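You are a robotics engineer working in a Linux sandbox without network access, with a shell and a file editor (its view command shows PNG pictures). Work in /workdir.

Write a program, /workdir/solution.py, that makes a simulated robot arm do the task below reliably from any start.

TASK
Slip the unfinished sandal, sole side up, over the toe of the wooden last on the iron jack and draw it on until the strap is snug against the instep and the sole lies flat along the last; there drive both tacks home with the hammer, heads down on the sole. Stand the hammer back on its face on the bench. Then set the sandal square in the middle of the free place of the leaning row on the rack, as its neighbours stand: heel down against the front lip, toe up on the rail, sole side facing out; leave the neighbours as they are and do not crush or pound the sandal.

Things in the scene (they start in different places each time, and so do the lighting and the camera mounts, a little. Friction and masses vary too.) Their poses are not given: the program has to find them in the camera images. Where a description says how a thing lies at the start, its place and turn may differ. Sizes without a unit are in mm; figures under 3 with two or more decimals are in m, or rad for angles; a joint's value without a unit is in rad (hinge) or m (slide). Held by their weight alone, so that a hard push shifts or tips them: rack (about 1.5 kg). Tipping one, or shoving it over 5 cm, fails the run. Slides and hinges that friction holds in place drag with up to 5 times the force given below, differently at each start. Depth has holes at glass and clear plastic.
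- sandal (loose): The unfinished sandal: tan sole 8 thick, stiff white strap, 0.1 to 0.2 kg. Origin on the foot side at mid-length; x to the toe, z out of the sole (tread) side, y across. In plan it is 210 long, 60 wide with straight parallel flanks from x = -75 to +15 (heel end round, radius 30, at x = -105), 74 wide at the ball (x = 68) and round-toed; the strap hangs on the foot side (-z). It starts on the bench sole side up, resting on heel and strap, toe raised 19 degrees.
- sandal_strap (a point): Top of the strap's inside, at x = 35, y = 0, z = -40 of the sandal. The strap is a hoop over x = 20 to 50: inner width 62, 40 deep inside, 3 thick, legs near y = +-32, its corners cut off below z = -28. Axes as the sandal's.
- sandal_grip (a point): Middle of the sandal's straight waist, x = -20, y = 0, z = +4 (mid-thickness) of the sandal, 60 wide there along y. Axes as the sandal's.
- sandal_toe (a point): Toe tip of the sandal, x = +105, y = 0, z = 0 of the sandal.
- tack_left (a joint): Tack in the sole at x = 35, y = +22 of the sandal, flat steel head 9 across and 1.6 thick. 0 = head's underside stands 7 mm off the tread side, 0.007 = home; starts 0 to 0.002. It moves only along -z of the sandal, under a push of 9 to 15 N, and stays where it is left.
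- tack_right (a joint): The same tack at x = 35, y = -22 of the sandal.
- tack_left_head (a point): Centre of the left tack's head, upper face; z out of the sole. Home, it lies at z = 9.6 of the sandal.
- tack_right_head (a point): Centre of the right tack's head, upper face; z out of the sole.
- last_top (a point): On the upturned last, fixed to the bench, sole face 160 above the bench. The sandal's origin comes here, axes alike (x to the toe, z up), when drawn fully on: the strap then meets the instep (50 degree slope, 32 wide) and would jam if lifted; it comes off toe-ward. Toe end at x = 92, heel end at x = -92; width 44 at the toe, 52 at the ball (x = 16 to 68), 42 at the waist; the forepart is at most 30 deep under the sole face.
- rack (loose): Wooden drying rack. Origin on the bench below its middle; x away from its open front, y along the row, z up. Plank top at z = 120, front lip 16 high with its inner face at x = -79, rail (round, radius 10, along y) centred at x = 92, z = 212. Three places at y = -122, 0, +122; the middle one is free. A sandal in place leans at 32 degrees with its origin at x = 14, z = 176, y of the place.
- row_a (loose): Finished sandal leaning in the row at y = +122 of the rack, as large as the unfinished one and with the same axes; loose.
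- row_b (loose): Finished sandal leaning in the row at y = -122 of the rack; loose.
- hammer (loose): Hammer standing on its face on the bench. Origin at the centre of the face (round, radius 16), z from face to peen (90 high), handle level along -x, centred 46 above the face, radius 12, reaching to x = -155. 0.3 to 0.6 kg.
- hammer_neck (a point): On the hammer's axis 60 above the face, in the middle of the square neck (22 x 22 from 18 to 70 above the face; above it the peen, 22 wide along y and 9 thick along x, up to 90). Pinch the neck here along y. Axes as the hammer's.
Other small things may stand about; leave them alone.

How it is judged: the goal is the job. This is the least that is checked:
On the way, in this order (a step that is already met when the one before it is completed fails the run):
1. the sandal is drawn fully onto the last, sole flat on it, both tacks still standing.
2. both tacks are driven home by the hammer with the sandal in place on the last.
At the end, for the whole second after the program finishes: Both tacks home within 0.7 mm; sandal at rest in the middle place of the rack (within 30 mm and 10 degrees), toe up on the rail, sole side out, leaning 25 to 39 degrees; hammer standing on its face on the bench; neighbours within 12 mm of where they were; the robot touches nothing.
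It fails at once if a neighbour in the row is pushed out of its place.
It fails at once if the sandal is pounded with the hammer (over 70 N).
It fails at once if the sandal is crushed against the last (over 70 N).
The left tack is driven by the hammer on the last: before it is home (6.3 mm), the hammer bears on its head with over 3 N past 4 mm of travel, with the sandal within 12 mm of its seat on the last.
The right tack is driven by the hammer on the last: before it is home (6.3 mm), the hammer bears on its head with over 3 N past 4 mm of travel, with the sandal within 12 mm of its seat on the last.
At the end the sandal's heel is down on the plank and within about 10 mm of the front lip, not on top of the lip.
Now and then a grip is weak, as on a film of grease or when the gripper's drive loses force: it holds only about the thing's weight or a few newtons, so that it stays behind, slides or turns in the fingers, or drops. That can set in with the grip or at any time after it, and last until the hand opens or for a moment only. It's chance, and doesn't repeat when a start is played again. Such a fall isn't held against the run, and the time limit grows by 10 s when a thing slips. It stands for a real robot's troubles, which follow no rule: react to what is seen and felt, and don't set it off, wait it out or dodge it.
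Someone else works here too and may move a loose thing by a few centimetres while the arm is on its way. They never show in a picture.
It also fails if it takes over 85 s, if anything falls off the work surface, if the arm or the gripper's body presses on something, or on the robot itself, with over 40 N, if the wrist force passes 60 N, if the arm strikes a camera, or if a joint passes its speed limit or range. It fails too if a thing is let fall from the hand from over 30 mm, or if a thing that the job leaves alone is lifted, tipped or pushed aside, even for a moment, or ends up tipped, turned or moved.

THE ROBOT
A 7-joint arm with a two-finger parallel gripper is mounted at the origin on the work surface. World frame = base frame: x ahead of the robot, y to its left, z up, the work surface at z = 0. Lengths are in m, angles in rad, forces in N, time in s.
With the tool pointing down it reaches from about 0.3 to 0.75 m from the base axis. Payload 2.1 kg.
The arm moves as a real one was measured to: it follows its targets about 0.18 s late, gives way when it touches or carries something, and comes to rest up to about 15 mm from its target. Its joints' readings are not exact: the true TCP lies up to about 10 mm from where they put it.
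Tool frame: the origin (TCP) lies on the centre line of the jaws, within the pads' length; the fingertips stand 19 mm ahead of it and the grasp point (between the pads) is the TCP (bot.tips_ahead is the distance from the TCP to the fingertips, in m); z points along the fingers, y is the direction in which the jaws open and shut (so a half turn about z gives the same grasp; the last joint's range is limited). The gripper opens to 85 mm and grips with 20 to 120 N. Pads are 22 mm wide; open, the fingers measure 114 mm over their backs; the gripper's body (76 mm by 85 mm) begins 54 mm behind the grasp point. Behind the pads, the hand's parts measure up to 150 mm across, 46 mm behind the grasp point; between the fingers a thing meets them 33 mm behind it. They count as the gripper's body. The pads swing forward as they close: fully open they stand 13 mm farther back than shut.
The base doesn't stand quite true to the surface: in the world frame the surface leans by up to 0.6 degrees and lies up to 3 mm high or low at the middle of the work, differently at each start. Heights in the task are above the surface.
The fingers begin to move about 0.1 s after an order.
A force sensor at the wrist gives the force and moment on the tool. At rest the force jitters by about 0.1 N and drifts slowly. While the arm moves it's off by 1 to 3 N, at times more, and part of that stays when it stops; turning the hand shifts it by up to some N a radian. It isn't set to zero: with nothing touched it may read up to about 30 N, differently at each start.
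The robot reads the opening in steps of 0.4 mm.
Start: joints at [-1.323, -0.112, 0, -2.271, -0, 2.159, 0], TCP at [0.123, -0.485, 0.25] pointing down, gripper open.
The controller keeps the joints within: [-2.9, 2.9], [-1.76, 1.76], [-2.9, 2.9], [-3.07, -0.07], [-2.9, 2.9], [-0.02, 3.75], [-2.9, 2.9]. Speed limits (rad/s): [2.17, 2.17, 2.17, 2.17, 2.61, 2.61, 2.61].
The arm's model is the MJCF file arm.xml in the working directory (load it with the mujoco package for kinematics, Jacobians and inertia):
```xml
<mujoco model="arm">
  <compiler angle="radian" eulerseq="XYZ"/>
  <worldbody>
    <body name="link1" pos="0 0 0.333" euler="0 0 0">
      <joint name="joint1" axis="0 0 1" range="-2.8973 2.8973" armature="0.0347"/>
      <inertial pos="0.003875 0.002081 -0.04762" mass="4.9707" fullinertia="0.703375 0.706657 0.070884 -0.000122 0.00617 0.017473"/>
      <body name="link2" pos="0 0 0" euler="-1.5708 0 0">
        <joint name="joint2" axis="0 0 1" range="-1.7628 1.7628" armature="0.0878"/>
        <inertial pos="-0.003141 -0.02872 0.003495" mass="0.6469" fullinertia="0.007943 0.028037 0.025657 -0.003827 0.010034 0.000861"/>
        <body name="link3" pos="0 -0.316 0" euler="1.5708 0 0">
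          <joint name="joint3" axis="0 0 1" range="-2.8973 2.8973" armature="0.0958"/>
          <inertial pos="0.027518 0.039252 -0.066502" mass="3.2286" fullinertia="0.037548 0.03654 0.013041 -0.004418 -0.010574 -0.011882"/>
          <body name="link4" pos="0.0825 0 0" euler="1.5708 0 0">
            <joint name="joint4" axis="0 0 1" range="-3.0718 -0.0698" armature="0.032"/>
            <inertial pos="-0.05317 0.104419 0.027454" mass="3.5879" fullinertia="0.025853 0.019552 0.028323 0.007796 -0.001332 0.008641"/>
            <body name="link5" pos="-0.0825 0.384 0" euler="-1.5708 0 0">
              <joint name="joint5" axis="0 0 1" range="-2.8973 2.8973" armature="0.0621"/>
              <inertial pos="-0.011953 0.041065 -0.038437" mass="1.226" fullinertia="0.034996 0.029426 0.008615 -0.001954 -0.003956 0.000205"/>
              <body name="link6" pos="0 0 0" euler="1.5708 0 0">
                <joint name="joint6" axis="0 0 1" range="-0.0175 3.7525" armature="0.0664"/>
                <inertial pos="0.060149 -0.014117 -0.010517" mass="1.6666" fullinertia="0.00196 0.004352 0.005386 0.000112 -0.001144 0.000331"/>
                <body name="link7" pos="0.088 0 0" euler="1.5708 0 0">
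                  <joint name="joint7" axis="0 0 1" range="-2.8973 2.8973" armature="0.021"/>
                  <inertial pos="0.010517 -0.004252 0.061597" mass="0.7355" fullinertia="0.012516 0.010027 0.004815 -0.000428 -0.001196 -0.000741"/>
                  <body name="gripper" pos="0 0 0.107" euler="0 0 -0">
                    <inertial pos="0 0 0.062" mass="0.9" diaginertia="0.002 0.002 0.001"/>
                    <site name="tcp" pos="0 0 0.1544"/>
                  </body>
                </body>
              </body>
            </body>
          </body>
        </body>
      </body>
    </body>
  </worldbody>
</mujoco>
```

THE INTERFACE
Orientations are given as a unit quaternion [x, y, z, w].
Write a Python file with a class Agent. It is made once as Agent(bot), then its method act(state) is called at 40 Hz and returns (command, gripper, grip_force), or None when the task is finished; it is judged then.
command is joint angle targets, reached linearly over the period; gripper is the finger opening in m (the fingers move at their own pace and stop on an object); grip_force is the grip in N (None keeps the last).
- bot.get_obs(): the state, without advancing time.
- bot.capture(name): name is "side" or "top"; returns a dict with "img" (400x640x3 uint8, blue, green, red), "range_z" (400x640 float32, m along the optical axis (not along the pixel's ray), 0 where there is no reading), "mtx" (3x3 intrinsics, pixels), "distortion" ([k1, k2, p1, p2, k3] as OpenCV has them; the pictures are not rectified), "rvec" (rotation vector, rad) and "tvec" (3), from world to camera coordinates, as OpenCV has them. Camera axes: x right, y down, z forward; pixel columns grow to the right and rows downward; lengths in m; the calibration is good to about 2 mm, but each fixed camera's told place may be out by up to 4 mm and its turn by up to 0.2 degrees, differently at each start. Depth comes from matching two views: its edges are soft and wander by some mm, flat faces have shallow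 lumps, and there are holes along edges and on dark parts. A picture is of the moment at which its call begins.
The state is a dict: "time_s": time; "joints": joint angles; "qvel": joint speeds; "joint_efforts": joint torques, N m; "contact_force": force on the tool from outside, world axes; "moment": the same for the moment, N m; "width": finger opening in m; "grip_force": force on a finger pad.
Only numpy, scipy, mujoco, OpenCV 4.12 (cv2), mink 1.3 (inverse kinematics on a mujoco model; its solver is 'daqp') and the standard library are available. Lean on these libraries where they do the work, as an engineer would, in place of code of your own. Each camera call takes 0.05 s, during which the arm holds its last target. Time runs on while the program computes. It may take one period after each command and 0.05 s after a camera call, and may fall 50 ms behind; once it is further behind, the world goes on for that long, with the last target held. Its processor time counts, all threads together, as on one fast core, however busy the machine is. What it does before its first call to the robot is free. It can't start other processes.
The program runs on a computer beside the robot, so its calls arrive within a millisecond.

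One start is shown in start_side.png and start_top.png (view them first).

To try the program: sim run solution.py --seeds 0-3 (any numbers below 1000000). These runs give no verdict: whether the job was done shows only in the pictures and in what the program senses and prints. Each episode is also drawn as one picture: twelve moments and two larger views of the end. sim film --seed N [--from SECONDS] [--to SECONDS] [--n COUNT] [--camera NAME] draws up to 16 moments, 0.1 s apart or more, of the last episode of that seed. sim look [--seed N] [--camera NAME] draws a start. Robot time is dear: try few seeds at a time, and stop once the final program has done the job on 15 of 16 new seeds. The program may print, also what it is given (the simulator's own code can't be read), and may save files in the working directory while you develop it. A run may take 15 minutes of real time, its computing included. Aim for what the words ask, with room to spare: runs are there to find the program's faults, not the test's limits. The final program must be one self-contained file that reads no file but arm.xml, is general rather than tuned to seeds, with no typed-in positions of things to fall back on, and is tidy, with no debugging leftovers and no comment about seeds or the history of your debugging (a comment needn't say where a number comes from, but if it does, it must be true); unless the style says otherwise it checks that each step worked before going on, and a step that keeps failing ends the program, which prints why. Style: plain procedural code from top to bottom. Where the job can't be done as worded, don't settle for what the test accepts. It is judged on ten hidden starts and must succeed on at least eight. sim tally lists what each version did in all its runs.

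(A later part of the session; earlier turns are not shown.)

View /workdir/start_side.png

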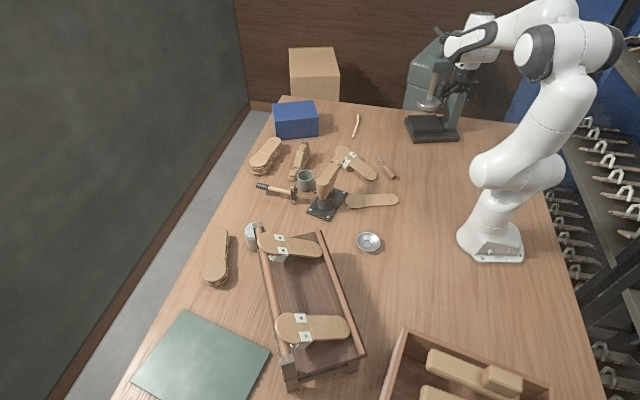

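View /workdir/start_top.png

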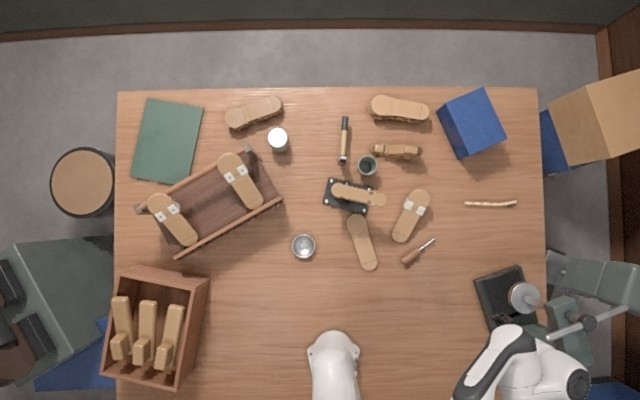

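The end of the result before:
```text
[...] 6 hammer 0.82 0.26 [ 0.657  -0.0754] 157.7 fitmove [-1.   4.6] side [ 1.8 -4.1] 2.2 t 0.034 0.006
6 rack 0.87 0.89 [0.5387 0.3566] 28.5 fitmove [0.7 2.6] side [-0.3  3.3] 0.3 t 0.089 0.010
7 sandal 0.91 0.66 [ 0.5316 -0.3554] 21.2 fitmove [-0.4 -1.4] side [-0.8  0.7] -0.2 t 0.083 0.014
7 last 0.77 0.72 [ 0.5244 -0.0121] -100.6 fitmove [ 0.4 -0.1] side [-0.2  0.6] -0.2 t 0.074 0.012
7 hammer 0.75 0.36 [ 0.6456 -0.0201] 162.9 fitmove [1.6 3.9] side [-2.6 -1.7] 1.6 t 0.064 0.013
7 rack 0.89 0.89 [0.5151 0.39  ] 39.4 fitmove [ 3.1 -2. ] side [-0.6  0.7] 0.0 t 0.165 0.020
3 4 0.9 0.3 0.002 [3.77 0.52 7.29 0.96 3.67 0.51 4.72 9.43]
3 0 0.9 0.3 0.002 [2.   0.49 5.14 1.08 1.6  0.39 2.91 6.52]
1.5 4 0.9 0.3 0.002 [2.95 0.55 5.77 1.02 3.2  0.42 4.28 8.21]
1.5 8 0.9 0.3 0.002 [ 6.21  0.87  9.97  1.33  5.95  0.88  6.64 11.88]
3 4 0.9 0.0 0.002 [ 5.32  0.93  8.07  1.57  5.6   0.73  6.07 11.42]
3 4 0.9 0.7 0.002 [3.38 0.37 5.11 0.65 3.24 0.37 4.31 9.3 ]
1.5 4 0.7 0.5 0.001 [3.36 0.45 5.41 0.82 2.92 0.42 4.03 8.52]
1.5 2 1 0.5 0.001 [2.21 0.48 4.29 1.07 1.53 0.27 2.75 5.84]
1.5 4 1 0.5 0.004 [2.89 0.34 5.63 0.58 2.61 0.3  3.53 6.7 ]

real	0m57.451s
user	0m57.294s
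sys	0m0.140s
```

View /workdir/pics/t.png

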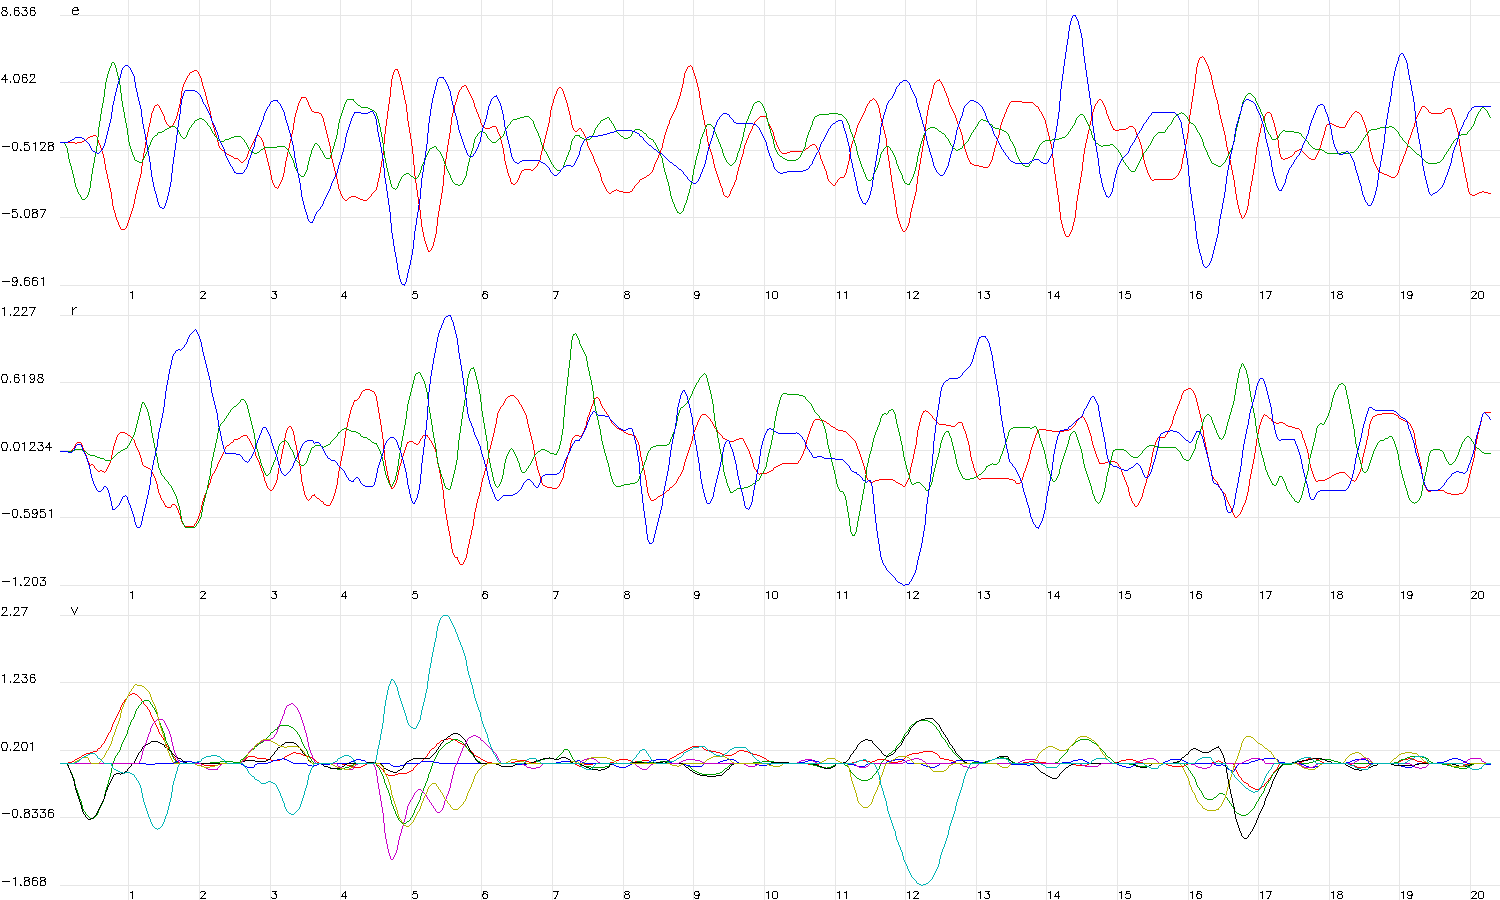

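```bash
cd /workdir; python - <<'E'
s=open('part_arm.py').read()
s=s.replace("[q] * 5, maxlen=5","[q] * 7, maxlen=7").replace("speed = (plan[-1] - plan[-2]) / DT","speed = (plan[-1] - plan[-3]) / (2 * DT)")
a=s.index("    error = 0.7");b=s.index("    command =")
s=s[:a]+'''    error = 0.7 * plan[1] + 0.3 * plan[2] - q
    drift = (plan[2] - plan[1]) / DT - r.state["qvel"]
    soft = np.zeros((3, 3)) if soft is None else soft
    give = soft @ J[:3] @ error
    free = np.linalg.pinv(J)[:, :3] @ soft @ J[:3]
    given = free @ error
    error -= given
    ahead = error + TP * (drift - free @ drift)
    r.trim = np.clip(r.trim + KI * DT * spring @ np.clip(error, -0.01, 0.01), -6 * FRICTION, 6 * FRICTION)
    torque = (inertial + damper @ speed + KF * FRICTION * np.tanh(speed / V0 + ahead / E0) + r.trim + KP * spring @ ahead
              + J[:3].T @ (SOFT_SPRING * give + push))
'''+s[b:]
s=s.replace("KI,KS,KF,KP,E0=3.,4.,.9,.3,.002\ndef dead(e): return np.tanh(e/E0)","KI,KF,KP,E0,V0,TP=1.5,.9,.5,.004,.02,.08")
open('part_arm.py','w').write(s)
s=open('ctl.py').read()
s=s.replace(".7*r.plan[1]+.3*r.plan[2]",".7*r.plan[2]+.3*r.plan[3]").replace("qvel=s.d.qvel.copy()","qvel=s.d.qvel+s.g.normal(0,.0025,7)")
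s=s[:s.index("if __name__")]+'''
def ev(p):
    global KI,KF,KP,E0,V0,TP
    KI,KF,KP,E0,V0,TP=p;x=np.mean([test(s) for s in range(3)],0);return x[0]+2*x[1]+.3*x[2]+.5*x[4]+.5*x[6],x
if __name__=='__main__':
  from multiprocessing import Pool
  g=np.random.default_rng(0);mu=np.log([1.5,.9,.7,.004,.02,.08]);sd=np.array([.5,.2,.5,.6,.6,.4])
  with Pool(4) as P:
    for it in range(5):
        X=mu+sd*g.normal(size=(24,6));R=P.map(ev,np.exp(X));o=np.argsort([a for a,b in R])[:5];mu=X[o].mean(0);sd=.6*sd+.4*X[o].std(0)
        print(np.round(np.exp(mu),4).tolist(),R[o[0]])
  print(ev(np.exp(mu)));test(0,True)
'''
open('ctl.py','w').write(s)
E
time OMP_NUM_THREADS=1 python ctl.py
```

View /workdir/pics/t.png

```text
[2.0491, 1.0776, 0.577, 0.0028, 0.0164, 0.0858] (np.float64(1.5411580747384237), array([0.53, 0.07, 0.72, 0.13, 0.47, 0.06, 0.86, 2.52]))
[3.0022, 1.0476, 0.5117, 0.0012, 0.0197, 0.1037] (np.float64(1.3659060974168806), array([0.39, 0.07, 0.72, 0.13, 0.29, 0.05, 0.96, 2.87]))
[4.5328, 0.9418, 0.6138, 0.001, 0.0171, 0.1058] (np.float64(1.031524600499808), array([0.28, 0.06, 0.48, 0.1 , 0.2 , 0.05, 0.79, 2.5 ]))
[4.298, 0.9803, 0.701, 0.001, 0.0137, 0.0951] (np.float64(1.03413936162358), array([0.3 , 0.04, 0.46, 0.09, 0.23, 0.04, 0.78, 2.54]))
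[4.3269, 0.9254, 0.6639, 0.0006, 0.0085, 0.0908] (np.float64(0.8852834563493797), array([0.25, 0.04, 0.33, 0.06, 0.19, 0.03, 0.73, 2.66]))
(np.float64(0.9306466698493148), array([0.29, 0.03, 0.37, 0.06, 0.22, 0.03, 0.72, 2.63]))
WARNING: Nan, Inf or huge value in QACC at DOF 0. The simulation is unstable. Time = 12.4400.


real	3m29.589s
user	12m37.178s
sys	0m0.443s
```

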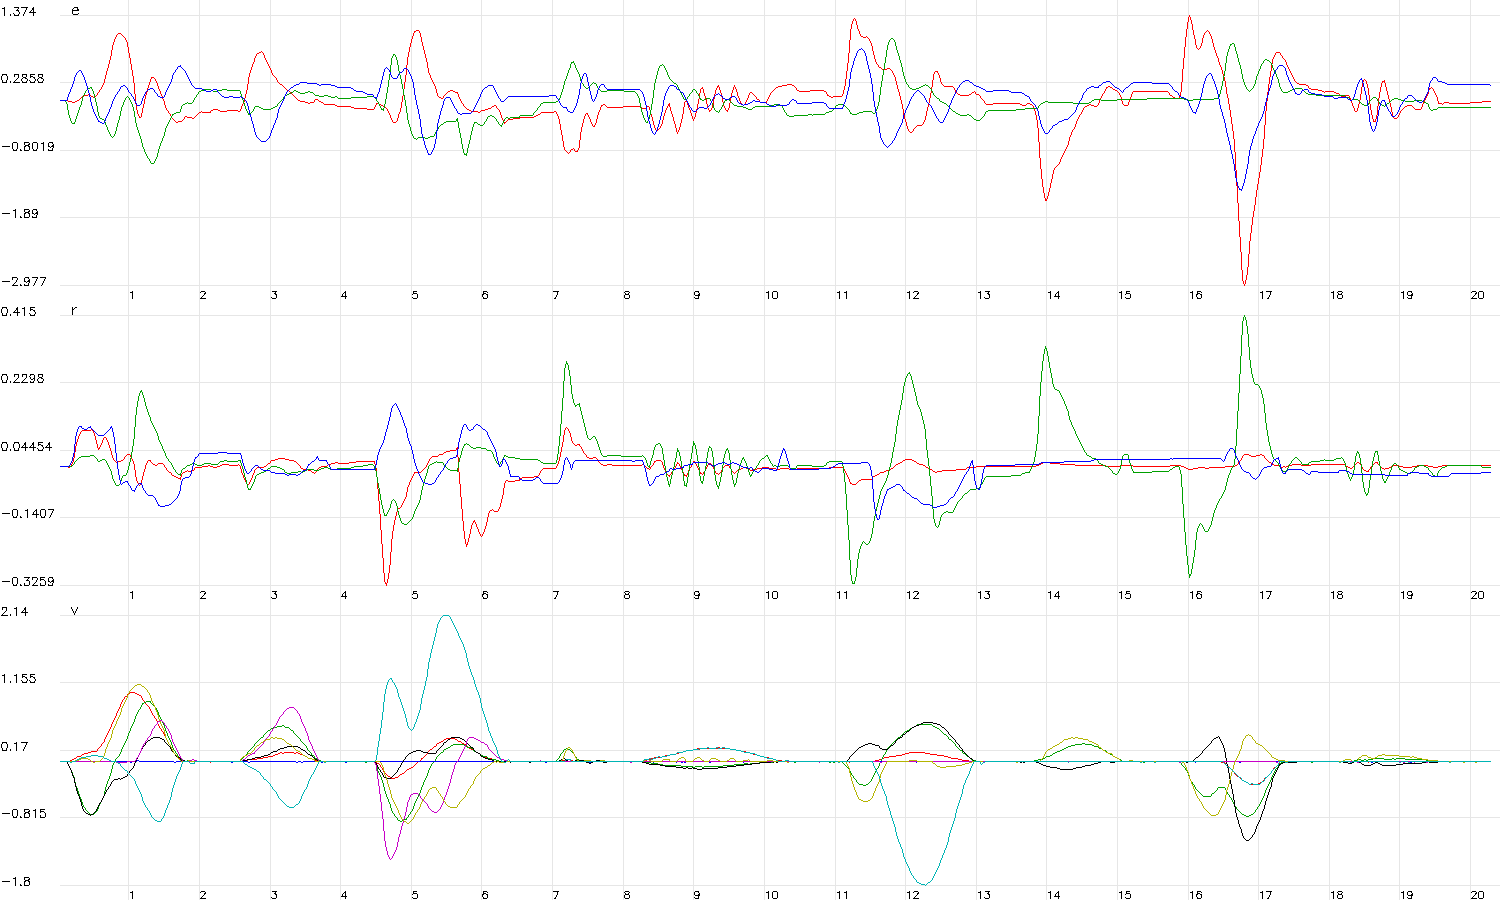

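```bash
cd /workdir; python - <<'E'
s=open('part_arm.py').read()
s=s.replace("KI,KF,KP,E0,V0,TP=1.5,.9,.5,.004,.02,.08\n","")
s=s.replace("TP * (drift","0.095 * (drift").replace("KI * DT","3.5 * DT")
s=s.replace('''    torque = (inertial + damper @ speed + KF * FRICTION * np.tanh(speed / V0 + ahead / E0) + r.trim + KP * spring @ ahead
              + J[:3].T @ (SOFT_SPRING * give + push))''','''    friction = 0.9 * FRICTION * np.tanh(speed / 0.015 + ahead / 0.0012)
    torque = inertial + damper @ speed + friction + r.trim + 0.45 * spring @ ahead + J[:3].T @ (SOFT_SPRING * give)''')
s=s.replace(", push=(0, 0, 0)","").replace("soft, push)","soft)").replace(" `push` is a further force for the hand to exert.","")
a=s.index("    r.goal = goal\n");b=s.index("    plan = np.array(r.plan)")
body=s[a:b];s=s[:a]+"    aim(r, goal)\n"+s[b:]
s=s.replace("def tick(","def aim(r, goal):\n"+body+'''

def halt(r):
    """Make the place where the hand is now the goal."""
    aim(r, shifted(r.goal, hand(r)[:3, 3] - r.goal[:3, 3]))
    r.plan.extend([r.solver.q] * r.plan.maxlen)


def tick(''')
s=s.rstrip()+'''


def move_guarded(r, goal, speed, limit):
    """Move straight to `goal`, but stop if the force changes by `limit`. True if it got there."""
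    zero = force(r, 4)
    for step in [*path(r.goal, [goal], speed), *[goal] * 6]:
        yield from tick(r, step)
        if np.linalg.norm(force(r) - zero) > limit:
            halt(r)
            return False
    return True


def feel(r, direction, distance, speed, limit, soft=None):
    """Creep along `direction` until something pushes back with `limit`. True if something did."""
    soft = np.outer(direction, direction) if soft is None else soft
    zero, start = force(r, 4), hand(r)[:3, 3]
    for n in range(round((distance + (limit + 6) / SOFT_SPRING) / speed / DT) + 10):
        yield from tick(r, shifted(r.goal, direction * speed * DT * min((n + 1) / 6, 1)), soft)
        touched = (zero - force(r)) @ direction > limit
        if touched or (hand(r)[:3, 3] - start) @ direction > distance:
            break
    halt(r)
    return touched


def fingers(r, opening, grip=None, soft=None):
    """Order an opening and wait until the fingers stand still."""
    r.opening, r.grip = opening, grip or r.grip
    widths = deque(maxlen=5)
    for n in range(60):
        yield from tick(r, r.goal, soft)
        widths.append(r.state["width"])
        if n >= 10 and np.ptp(widths) < 0.0005:
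            break
    return widths[-1]


'''
open('part_arm.py','w').write(s)
s=open('part_vision.py').read()
s=s.replace('''def fit(views, thing, start, slack, with_depth=False):
    """Fit a shape to the image edges. `slack`: how far each of six bench-axis motions is expected to go."""
    T = start.copy()
    stiffness = np.diag(1 / np.square(slack))''','''def fit(views, thing, start, slack, axes=np.eye(3), with_depth=False):
    """Fit a shape to the image edges. `slack`: how far it may well be off, along and about each of `axes`."""
    T = start.copy()
    axes = np.kron(np.eye(2), axes)
    stiffness = axes / np.square(slack) @ axes.T''')
open('part_vision.py','w').write(s)
E
cat > part_job.py <<'E'
# ---------------------------------------------------------------- finding things

def say(r, text):
    print(f"{r.state['time_s']:5.1f} s  {text}")


def look(r):
    return [make_view([r.bot.capture(name)], level) for name, level in r.levels.items()]


def find(views, thing, rest, height, name):
    T, score = search_bench(views, thing, rest, height)
    if score < 0.5:
        raise Failed(f"the {name} is not to be seen standing as it should")
    return fit(views, thing, T, STANDING)


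def survey(r):
    """Level both cameras on the bench, find the things, and bring the side camera into line with the top one."""
    shots = {name: [r.bot.capture(name) for _ in range(2)] for name in ("top", "side")}
    r.levels = {name: bench_level(make_view(shots[name], pose())) for name in shots}
    top, side = [make_view(shots[name], r.levels[name]) for name in shots]
    r.sandal = find([top], SANDAL, SANDAL_AT_REST, 0.043, "sandal")
    r.last = find([top], LAST, LAST_AT_REST, 0.160, "last")
    r.hammer = find([top], HAMMER, pose(), 0.075, "hammer")
    r.rack = find([top], RACK, pose(), 0.120, "rack")

    scene = assembly(*[(inv(r.last) @ T, thing) for T, thing in ((r.sandal, SANDAL), (r.last, LAST), (r.rack, RACK))])
    seen = search_near([side], scene, r.last, 0.012, 0)[0]
    seen = fit([side], scene, seen, STANDING)
    tilts = [rotvec_of(level[:3, :3]) for level in r.levels.values()]
    middle = np.mean([apply(level, r.last[:3, 3]) for level in r.levels.values()], axis=0)
    r.base[:3, :3] = turn(np.mean(tilts, axis=0))
    r.base[:3, 3] = middle - r.base[:3, :3] @ r.last[:3, 3]
    r.base = shifted(r.base, (r.last - seen)[:3, 3] / 2)
    r.levels["side"] = r.last @ inv(seen) @ r.levels["side"]
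    r.goal = hand(r)
    r.base_doubt = np.eye(2) * 0.005 ** 2


def find_again(views, thing, T, reach=0.06):
    """A standing thing's pose, if it is still at or near `T`, and how well it matches there."""
    near, score = search_near(views, thing, T, reach, 0.3)
    near, same = fit(views, thing, near, STANDING), fit(views, thing, T, STANDING)
    scores = match(views, thing, [near, same])
    return (near, scores[0]) if scores[0] > scores[1] + 0.04 else (same, scores[1])


def see_held(r, views, thing, held):
    """The pose in the hand of a thing that was last at `held` there, and how well it matches."""
    H = hand(r)
    guesses = [H @ pose(x, 0, z, lean=lean) @ held for lean in np.radians(np.arange(-80, 81, 4))
               for x in (-0.01, 0, 0.01) for z in (-0.008, 0, 0.008)]
    seen = [fit(views, thing, T, (0.008, 0.005, 0.006, 0.006, 0.06, 0.012), H[:3, :3], thing is SANDAL)
            for T in (guesses[match(views, thing, guesses).argmax()], H @ held)]
    scores = match(views, thing, seen) + [0, 0.04]
    return inv(H) @ seen[scores.argmax()], scores.max()


def correct_base(r, held):
    """The jaws centre what they hold, so any offset across them is the joint readings' error: take it out."""
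    H = hand(r)
    across = H[:2, 1]
    r.base_doubt += np.eye(2) * 0.002 ** 2
    gain = r.base_doubt @ across / (across @ r.base_doubt @ across + 0.001 ** 2)
    r.base_doubt -= np.outer(gain, across @ r.base_doubt)
    offset = np.r_[gain * inv(held)[1, 3] * -1, 0]
    r.base, r.goal = shifted(r.base, offset), shifted(r.goal, offset)
    return inv(hand(r)) @ H @ held


# ---------------------------------------------------------------- the sandal

SANDAL_GRASP = pose(x=-0.020, z=0.001)
CLEAR_OF_TOE = 0.120

LAST_BODY = np.vstack([grid(range(-90, 71, 10), (-24, 0, 24), (0, -15, -30)), grid((82,), (-18, 18), (0, -12, -24)),
                       grid((92,), (0,), (0, -12, -24)), grid(range(-90, 21, 22), (-20, 20), (-50, -75, -100))])
HAND_BOXES = np.array([[(0, 0, 12), (13, 57, 22)], [(0, 0, 62), (20, 75, 34)], [(0, 0, 104), (38, 43, 50)],
                       [(0, 0, 210), (55, 55, 56)]]) / 1000


def clearance(r, poses):
    """The least distance between the open hand and the last on straight legs through the poses."""
    points = apply(r.last, LAST_BODY)
    local = np.vstack([apply(inv(shifted(A, s * (B - A)[:3, 3])), points)
                       for A, B in zip(poses, poses[1:]) for s in np.linspace(0, 1, 9)])
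    return min(np.linalg.norm(np.maximum(abs(local - middle) - half, 0), axis=1).min() for middle, half in HAND_BOXES)


def way_to_sandal(r):
    """Poses high above, just above and at the sandal's waist, coming in at a slant if the last is in the way."""
    grasp = r.sandal @ SANDAL_GRASP
    heading = pose(yaw=yaw_of(grasp))
    ways = []
    for back in (0.012, 0.03, 0.05, 0.07, 0.09, -0.02, -0.04):
        hover = shifted(grasp, apply(heading, np.array([-back, 0, 0.04 - 0.33 * back])))
        for aside in (0, 0.05):
            away = (hover - r.last @ pose(x=0.07))[:2, 3]
            high = shifted(hover, (*(aside * away / np.linalg.norm(away)), 0.22 - hover[2, 3]))
            ways.append([high, hover, grasp])
    return max(ways, key=lambda way: min(clearance(r, way), 0.022))


def pick_sandal(r):
    """Lift the sandal off the bench. Returns its pose in the hand."""
    r.opening = 0.085
    high, hover, grasp = way_to_sandal(r)
    yield from move(r, high, hover)
    for _ in range(5):
        yield from hold(r, 0.15)
        seen, score = find_again(look(r), SANDAL, r.sandal)
        moved = gap(seen, r.sandal)
        say(r, f"sandal {score:.2f} moved {moved}")
        if moved[0] > 0.004 or moved[1] > 0.05:
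            r.sandal = seen
            high, hover, grasp = way_to_sandal(r)
            yield from move(r, hover, speed=0.15)
            continue
        ok = yield from move_guarded(r, grasp, 0.07, 6)
        width = yield from fingers(r, 0.0, 60)
        say(r, f"grasp {ok} {width}")
        yield from move(r, shifted(hover, 0.012 * UP))
        yield from hold(r, 0.15)
        held, score = see_held(r, look(r), SANDAL, inv(SANDAL_GRASP))
        say(r, f"held {score:.2f} {coordinates(held) * 1000}")
        r.way_up = high
        return correct_base(r, held)
    raise Failed("the sandal could not be picked up")


def draw_on(r, held):
    before = r.last @ pose(x=CLEAR_OF_TOE, z=0.018)
    yield from move(r, r.way_up, shifted(before, 0.04 * UP) @ inv(held), before @ inv(held))
    yield from hold(r, 0.15)
    held, score = see_held(r, look(r), SANDAL, held)
    say(r, f"held {score:.2f} {coordinates(held) * 1000}")
    held = correct_base(r, held)
    yield from move(r, r.last @ pose(x=CLEAR_OF_TOE - 0.005, z=0.004) @ inv(held))
    ok = yield from move_guarded(r, r.last @ pose(x=0.012, z=0.003) @ inv(held), 0.08, 8)
    say(r, f"slid {ok}")
    ok = yield from feel(r, -UP, 0.01, 0.015, 1.5)
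    say(r, f"down {ok} {(inv(r.last) @ hand(r) @ held)[:3, 3] * 1000}")
    r.goal = shifted(r.goal, -0.001 * UP)
    ahead = r.last[:3, 0]
    soft = np.outer(UP, UP) + np.outer(ahead, ahead)
    ok = yield from feel(r, -ahead, 0.022, 0.02, 7, soft)
    say(r, f"seated {ok} {(inv(r.last) @ hand(r) @ held)[:3, 3] * 1000}")
    yield from hold(r, 0.15, soft)
    yield from fingers(r, 0.085, soft=soft)


def see_on_last(r, views):
    guesses = [r.last @ pose(x, y) for x in np.arange(-0.004, 0.1, 0.004) for y in (-0.004, 0, 0.004)]
    T = fit(views, SANDAL, guesses[match(views, SANDAL, guesses).argmax()], STANDING)
    score = match(views, SANDAL, [T])[0]
    say(r, f"on last {score:.2f} {coordinates(inv(r.last) @ T) * 1000}")
    return T, score


# ---------------------------------------------------------------- the hammer

HAMMER_GRASP = pose(z=0.068, yaw=np.pi)


def pick_hammer(r):
    hover = shifted(r.hammer @ HAMMER_GRASP, 0.06 * UP)
    yield from move(r, shifted(r.goal, 0.06 * UP), shifted(hover, 0.10 * UP))
    r.opening = 0.052
    yield from hold(r, 0.1)
    r.sandal, _ = see_on_last(r, look(r))
    yield from move(r, hover)
    for _ in range(5):
        yield from hold(r, 0.15)
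        seen, score = find_again(look(r), HAMMER, r.hammer)
        moved = gap(seen, r.hammer)
        say(r, f"hammer {score:.2f} moved {moved}")
        if moved[0] > 0.005 or moved[1] > 0.08:
            r.hammer = seen
            yield from move(r, shifted(r.hammer @ HAMMER_GRASP, 0.06 * UP), speed=0.15)
            continue
        ok = yield from move_guarded(r, r.hammer @ HAMMER_GRASP, 0.08, 5)
        width = yield from fingers(r, 0.0, 110)
        say(r, f"grasp {ok} {width}")
        return inv(hand(r)) @ r.hammer
    raise Failed("the hammer could not be picked up")


def drive_tacks(r, held):
    way = [shifted(r.goal, 0.205 * UP)]
    for side in (1, -1):
        tack = apply(r.sandal, np.array([0.035, side * 0.021, 0.0096]))
        above = pose(*(tack + 0.016 * UP), yaw=yaw_of(r.hammer)) @ inv(held)
        yield from move(r, *way, shifted(above, 0.012 * UP), above)
        yield from hold(r, 0.2)
        seen, score = see_held(r, look(r), HAMMER, held)
        say(r, f"hammer held {score:.2f} {coordinates(seen) * 1000} {coordinates(held) * 1000}")
        ok = yield from feel(r, -UP, 0.03, 0.02, 35)
        say(r, f"pressed {ok} {((hand(r) @ held)[:3, 3] - tack) * 1000}")
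        way = [shifted(above, 0.006 * UP)]
    yield from move(r, shifted(above, 0.018 * UP), shifted(r.hammer, 0.2 * UP) @ inv(held), shifted(r.hammer, 0.006 * UP) @ inv(held))
    yield from hold(r, 0.25)
    ok = yield from feel(r, -UP, 0.02, 0.015, 3)
    say(r, f"stood {ok} {(hand(r) @ held)[2, 3] * 1000}")
    yield from fingers(r, 0.052, soft=np.outer(UP, UP))


def to_rack(r):
    grasp = r.sandal @ SANDAL_GRASP
    yield from move(r, shifted(r.goal, 0.17 * UP), shifted(grasp, 0.045 * UP))
    r.opening = 0.085
    yield from hold(r, 0.3)
    r.sandal, _ = see_on_last(r, look(r))
    ok = yield from move_guarded(r, grasp, 0.07, 6)
    width = yield from fingers(r, 0.0, 60)
    say(r, f"grasp {ok} {width}")
    held = inv(hand(r)) @ r.sandal
    yield from move(r, r.last @ pose(x=0.008, z=0.003) @ inv(held))
    ok = yield from move_guarded(r, r.last @ pose(x=CLEAR_OF_TOE - 0.02, z=0.004) @ inv(held), 0.1, 8)
    held, score = see_held(r, look(r), SANDAL, held)
    say(r, f"off {ok} held {score:.2f} {coordinates(held) * 1000}")
    heel = r.rack @ PLACE @ pose(x=-0.105)
    def leaning(back, up, extra):
        return shifted(heel, r.rack[:3, 0] * back + UP * up) @ pose(lean=extra) @ pose(x=0.105) @ inv(held)
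    yield from move(r, shifted(r.goal, 0.14 * UP), leaning(0.006, 0.15, 0.03), leaning(0.006, 0.035, 0.03))
    yield from hold(r, 0.15)
    views = look(r)
    held, score = see_held(r, views, SANDAL, held)
    say(r, f"held {score:.2f} {coordinates(held) * 1000}")
    rack = fit(views, RACK, r.rack, STANDING)
    say(r, f"rack {gap(rack, r.rack)}")
    yield from move(r, leaning(0.007, 0.005, 0.03), speed=0.06)
    yield from hold(r, 0.15)
    ok = yield from feel(r, -UP, 0.012, 0.012, 1.5)
    say(r, f"plank {ok} {(inv(heel) @ hand(r) @ held @ pose(x=-0.105))[:3, 3] * 1000}")
    yield from move(r, shifted(r.goal, 0.001 * UP))
    ok = yield from feel(r, -r.rack[:3, 0], 0.012, 0.012, 2)
    say(r, f"lip {ok} {(inv(heel) @ hand(r) @ held @ pose(x=-0.105))[:3, 3] * 1000}")
    yield from fingers(r, 0.08, soft=np.eye(3))
    yield from move(r, r.goal @ pose(z=0.1))
    views = look(r)
    T = fit(views, SANDAL, r.rack @ PLACE, (0.01, 0.01, 0.01, 0.05, 0.05, 0.05), with_depth=True)
    say(r, f"placed {match(views, SANDAL, [T])} {coordinates(inv(r.rack) @ T) * 1000}")


def job(r):
    survey(r)
    inward = np.r_[-0.11 * r.goal[:2, 3] / np.linalg.norm(r.goal[:2, 3]), 0]
    yield from move(r, shifted(r.goal, inward))
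    held = yield from pick_sandal(r)
    yield from draw_on(r, held)
    held = yield from pick_hammer(r)
    yield from drive_tacks(r, held)
    yield from to_rack(r)


class Agent:
    def __init__(self, bot):
        self.robot = make_robot(bot)
        self.steps = job(self.robot)

    def act(self, state):
        self.robot.state = state
        try:
            return next(self.steps, None)
        except Failed as reason:
            say(self.robot, f"stopped: {reason}")
            return None
E
sed -i 's/    r.state = yield command/    yield command/' part_arm.py
cat > dev_tail.py <<'E'

import pickle as _pk, os as _os
np.set_printoptions(precision=1,suppress=True,linewidth=200)
_Agent=Agent;_LOG=[];_CAP=[];_SAY=[]
class _Bot:
    def __init__(s,b): s.b=b;s.tips_ahead=b.tips_ahead
    def get_obs(s): return s.b.get_obs()
    def capture(s,n):
        c=s.b.capture(n);r=_R[0];_CAP.append((n,c,r.state,r.base.copy()));return c
_R=[];_say=say
def say(r,t): _SAY.append((r.state['time_s'],t));_say(r,t)
class Agent(_Agent):
    def __init__(s,bot):
        super().__init__(_Bot(bot));_R.append(s.robot);f=s.robot.state['contact_force'];s.id='%d'%(abs(f[0])*1000);print('log',s.id)
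        _os.makedirs('logs',exist_ok=True);s.f=open(f'logs/{s.id}.pkl','wb');s.nc=0
    def act(s,st):
        r=s.robot
        out=super().act(st)
        _pk.dump(('t',st,r.goal,hand(r),out),s.f)
        while _CAP: _pk.dump(('c',*_CAP.pop(0),{k:getattr(r,k,None) for k in('levels','sandal','last','hammer','rack')}),s.f)
        while _SAY: _pk.dump(('s',*_SAY.pop(0)),s.f)
        s.f.flush()
        return out
E
cat > mk.sh <<'E'
cat part_head.py part_shapes.py part_vision.py part_arm.py part_job.py > solution.py; cat solution.py dev_tail.py > dev.py
E
cat >> lib.py <<'E'
def load(i):
    T,C,S=[],[],[]
    with open(f'logs/{i}.pkl','rb') as f:
        while 1:
            try: x=pickle.load(f)
            except Exception: break
            {'t':T,'c':C,'s':S}[x[0]].append(x[1:])
    return T,C,S
E
cat > pl.py <<'E'
import sys
from lib import *
T,C,S=load(sys.argv[1]);a,b=(float(sys.argv[2]),float(sys.argv[3])) if len(sys.argv)>2 else(0,99)
T=[x for x in T if a<=x[0]['time_s']<=b];g=lambda k:np.array([x[0][k] for x in T]);t=g('time_s')
G=np.array([x[1][:3,3] for x in T]);H=np.array([x[2][:3,3] for x in T]);Gd=np.array([.7*G[max(i-5,0)]+.3*G[max(i-4,0)] for i in range(len(G))])
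plot([('F',t,g('contact_force')-g('contact_force')[0]),('M',t,g('moment')),('pos',t,(H-H[0])*1e3),('z',t,H[:,2]*1e3),('err',t,np.clip((H-Gd)*1e3,-8,8)),('w,grip',t,np.c_[g('width')*1e3,g('grip_force')]),('qvel',t,g('qvel'))],'pics/t.png')
E
sh mk.sh; time sim run dev.py --seeds 0-1
```

```text
seed 0: ran (44.23 s, 0.3 s of it while the program computed)
  peaks (forces smoothed over 0.04 s; joint_speed as a share of its limit): {'wrist_N': 33.53, 'joint_speed': 0.84}
  printed:
    log 3378
      3.2 s  sandal 0.59 moved (np.float64(0.0005892055486581251), np.float64(0.008666246907513468))
      4.5 s  grasp True 0.05904
      5.2 s  held 0.60 [ 22.    6.1  -2.6 -48.3   8.2  -5.6]
      8.1 s  held 0.25 [ 27.5  -4.5  -5.8 -12.5  -6.   -6.5]
      9.5 s  slid False
      9.6 s  down True [52.9  0.7  4.2]
     10.9 s  seated True [52.6  1.1  2.6]
     13.9 s  on last 0.60 [ 57.3  -4.8   0.  -88.2   0.    0. ]
     14.9 s  hammer 0.39 moved (np.float64(0.006533270796173828), np.float64(0.04627453994957864))
     15.5 s  hammer 0.43 moved (np.float64(0.0005865788157755706), np.float64(0.0034729649479476508))
     17.0 s  grasp True 0.02052
     18.9 s  hammer held 0.32 [   6.2    4.8  -71.2 3139.6  -83.5   -0.4] [  -0.1    0.6  -68.4 3141.2    0.1   -0.8]
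     21.9 s  pressed True [ 0.3 -0.4 -1.6]
     23.1 s  hammer held 0.38 [   2.8    4.1  -66.8 3136.9  -10.1   -0.5] [  -0.1    0.6  -68.4 3141.2    0.1   -0.8]
     26.0 s  pressed True [-1.8  0.2 -1.7]
     28.6 s  stood True 0.061653718300858085
     31.9 s  on last 0.29 [ 59.8  -9.1   0.  -30.4   0.    0. ]
     33.4 s  grasp True 0.05868
     35.1 s  off True held 0.27 [ 22.4  -1.2  -4.6  38.1  -1.8 -11.7]
     38.7 s  held 0.67 [ 16.   -3.3  -0.2   8.2 -18.5 -10.3]
     38.7 s  rack (np.float64(0.00023659098417440637), np.float64(0.0017297233595241956))
     40.4 s  plank True [ 6.4 -0.5 -3.9]
     41.7 s  lip True [-0.2 -0.5  2. ]
     42.8 s  placed [0.8] [ 13.8   1.1 176.7 -22.  566.  -30.6]
seed 1: ran (41.33 s, 0.5 s of it while the program computed)
  peaks (forces smoothed over 0.04 s; joint_speed as a share of its limit): {'wrist_N': 32.84, 'joint_speed': 0.71}
  printed:
    log 948
      3.4 s  sandal 0.60 moved (np.float64(0.00041511724866810553), np.float64(0.0048753740995770385))
      4.8 s  grasp True 0.05868
      5.5 s  held 0.59 [19.   0.1 -3.9  2.   3.9 -3.4]
      7.4 s  held 0.15 [14.8 -5.4 -4.1  3.9  6.9 -2.1]
      9.4 s  slid True
      9.9 s  down True [12.3 -0.1  0.8]
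     11.3 s  seated True [-6.6  0.5  0.7]
     13.7 s  on last 0.78 [ 1.3 -1.6  0.  -4.1  0.  -0. ]
     14.7 s  hammer 0.21 moved (np.float64(0.0017607905460312516), np.float64(0.009476104892199466))
     16.2 s  grasp True 0.02052
     18.1 s  hammer held 0.38 [  -0.1    3.9  -67.6 3125.2    6.9   -1. ] [  -0.4    0.2  -68.7 3140.7    0.7   -1.4]
     21.2 s  pressed True [-0.2  0.5 -1.6]
     22.3 s  hammer held 0.27 [   1.2    3.9  -71.6 3122.4   -9.6   -1.2] [  -0.4    0.2  -68.7 3140.7    0.7   -1.4]
     25.4 s  pressed True [ 0.  -0.2 -1.7]
     28.3 s  stood True 0.05831731578286037
     30.9 s  on last 0.31 [ 0.4 -1.9 -0.  -7.   0.  -0. ]
     32.3 s  grasp True 0.05868
     33.8 s  off True held 0.15 [14.4 -1.7  0.4 -5.4  1.5 -1.2]
     36.7 s  held 0.71 [19.4 -0.8  1.2  2.1 52.5  4.6]
     36.7 s  rack (np.float64(7.7394542142754e-05), np.float64(0.00311939824556434))
     38.0 s  plank True [ 8.9 -0.4 -0.3]
     38.8 s  lip True [ 8.2 -0.4  0.8]
     39.9 s  placed [0.8] [ 14.9  -1.4 175.4 -15.5 558.   -1.7]
seed 0 drawn, picture: /workdir/pics/film_13_0.png
seed 1 drawn, picture: /workdir/pics/film_13_1.png
2 run

real	2m50.732s
user	0m0.076s
sys	0m0.012s
```

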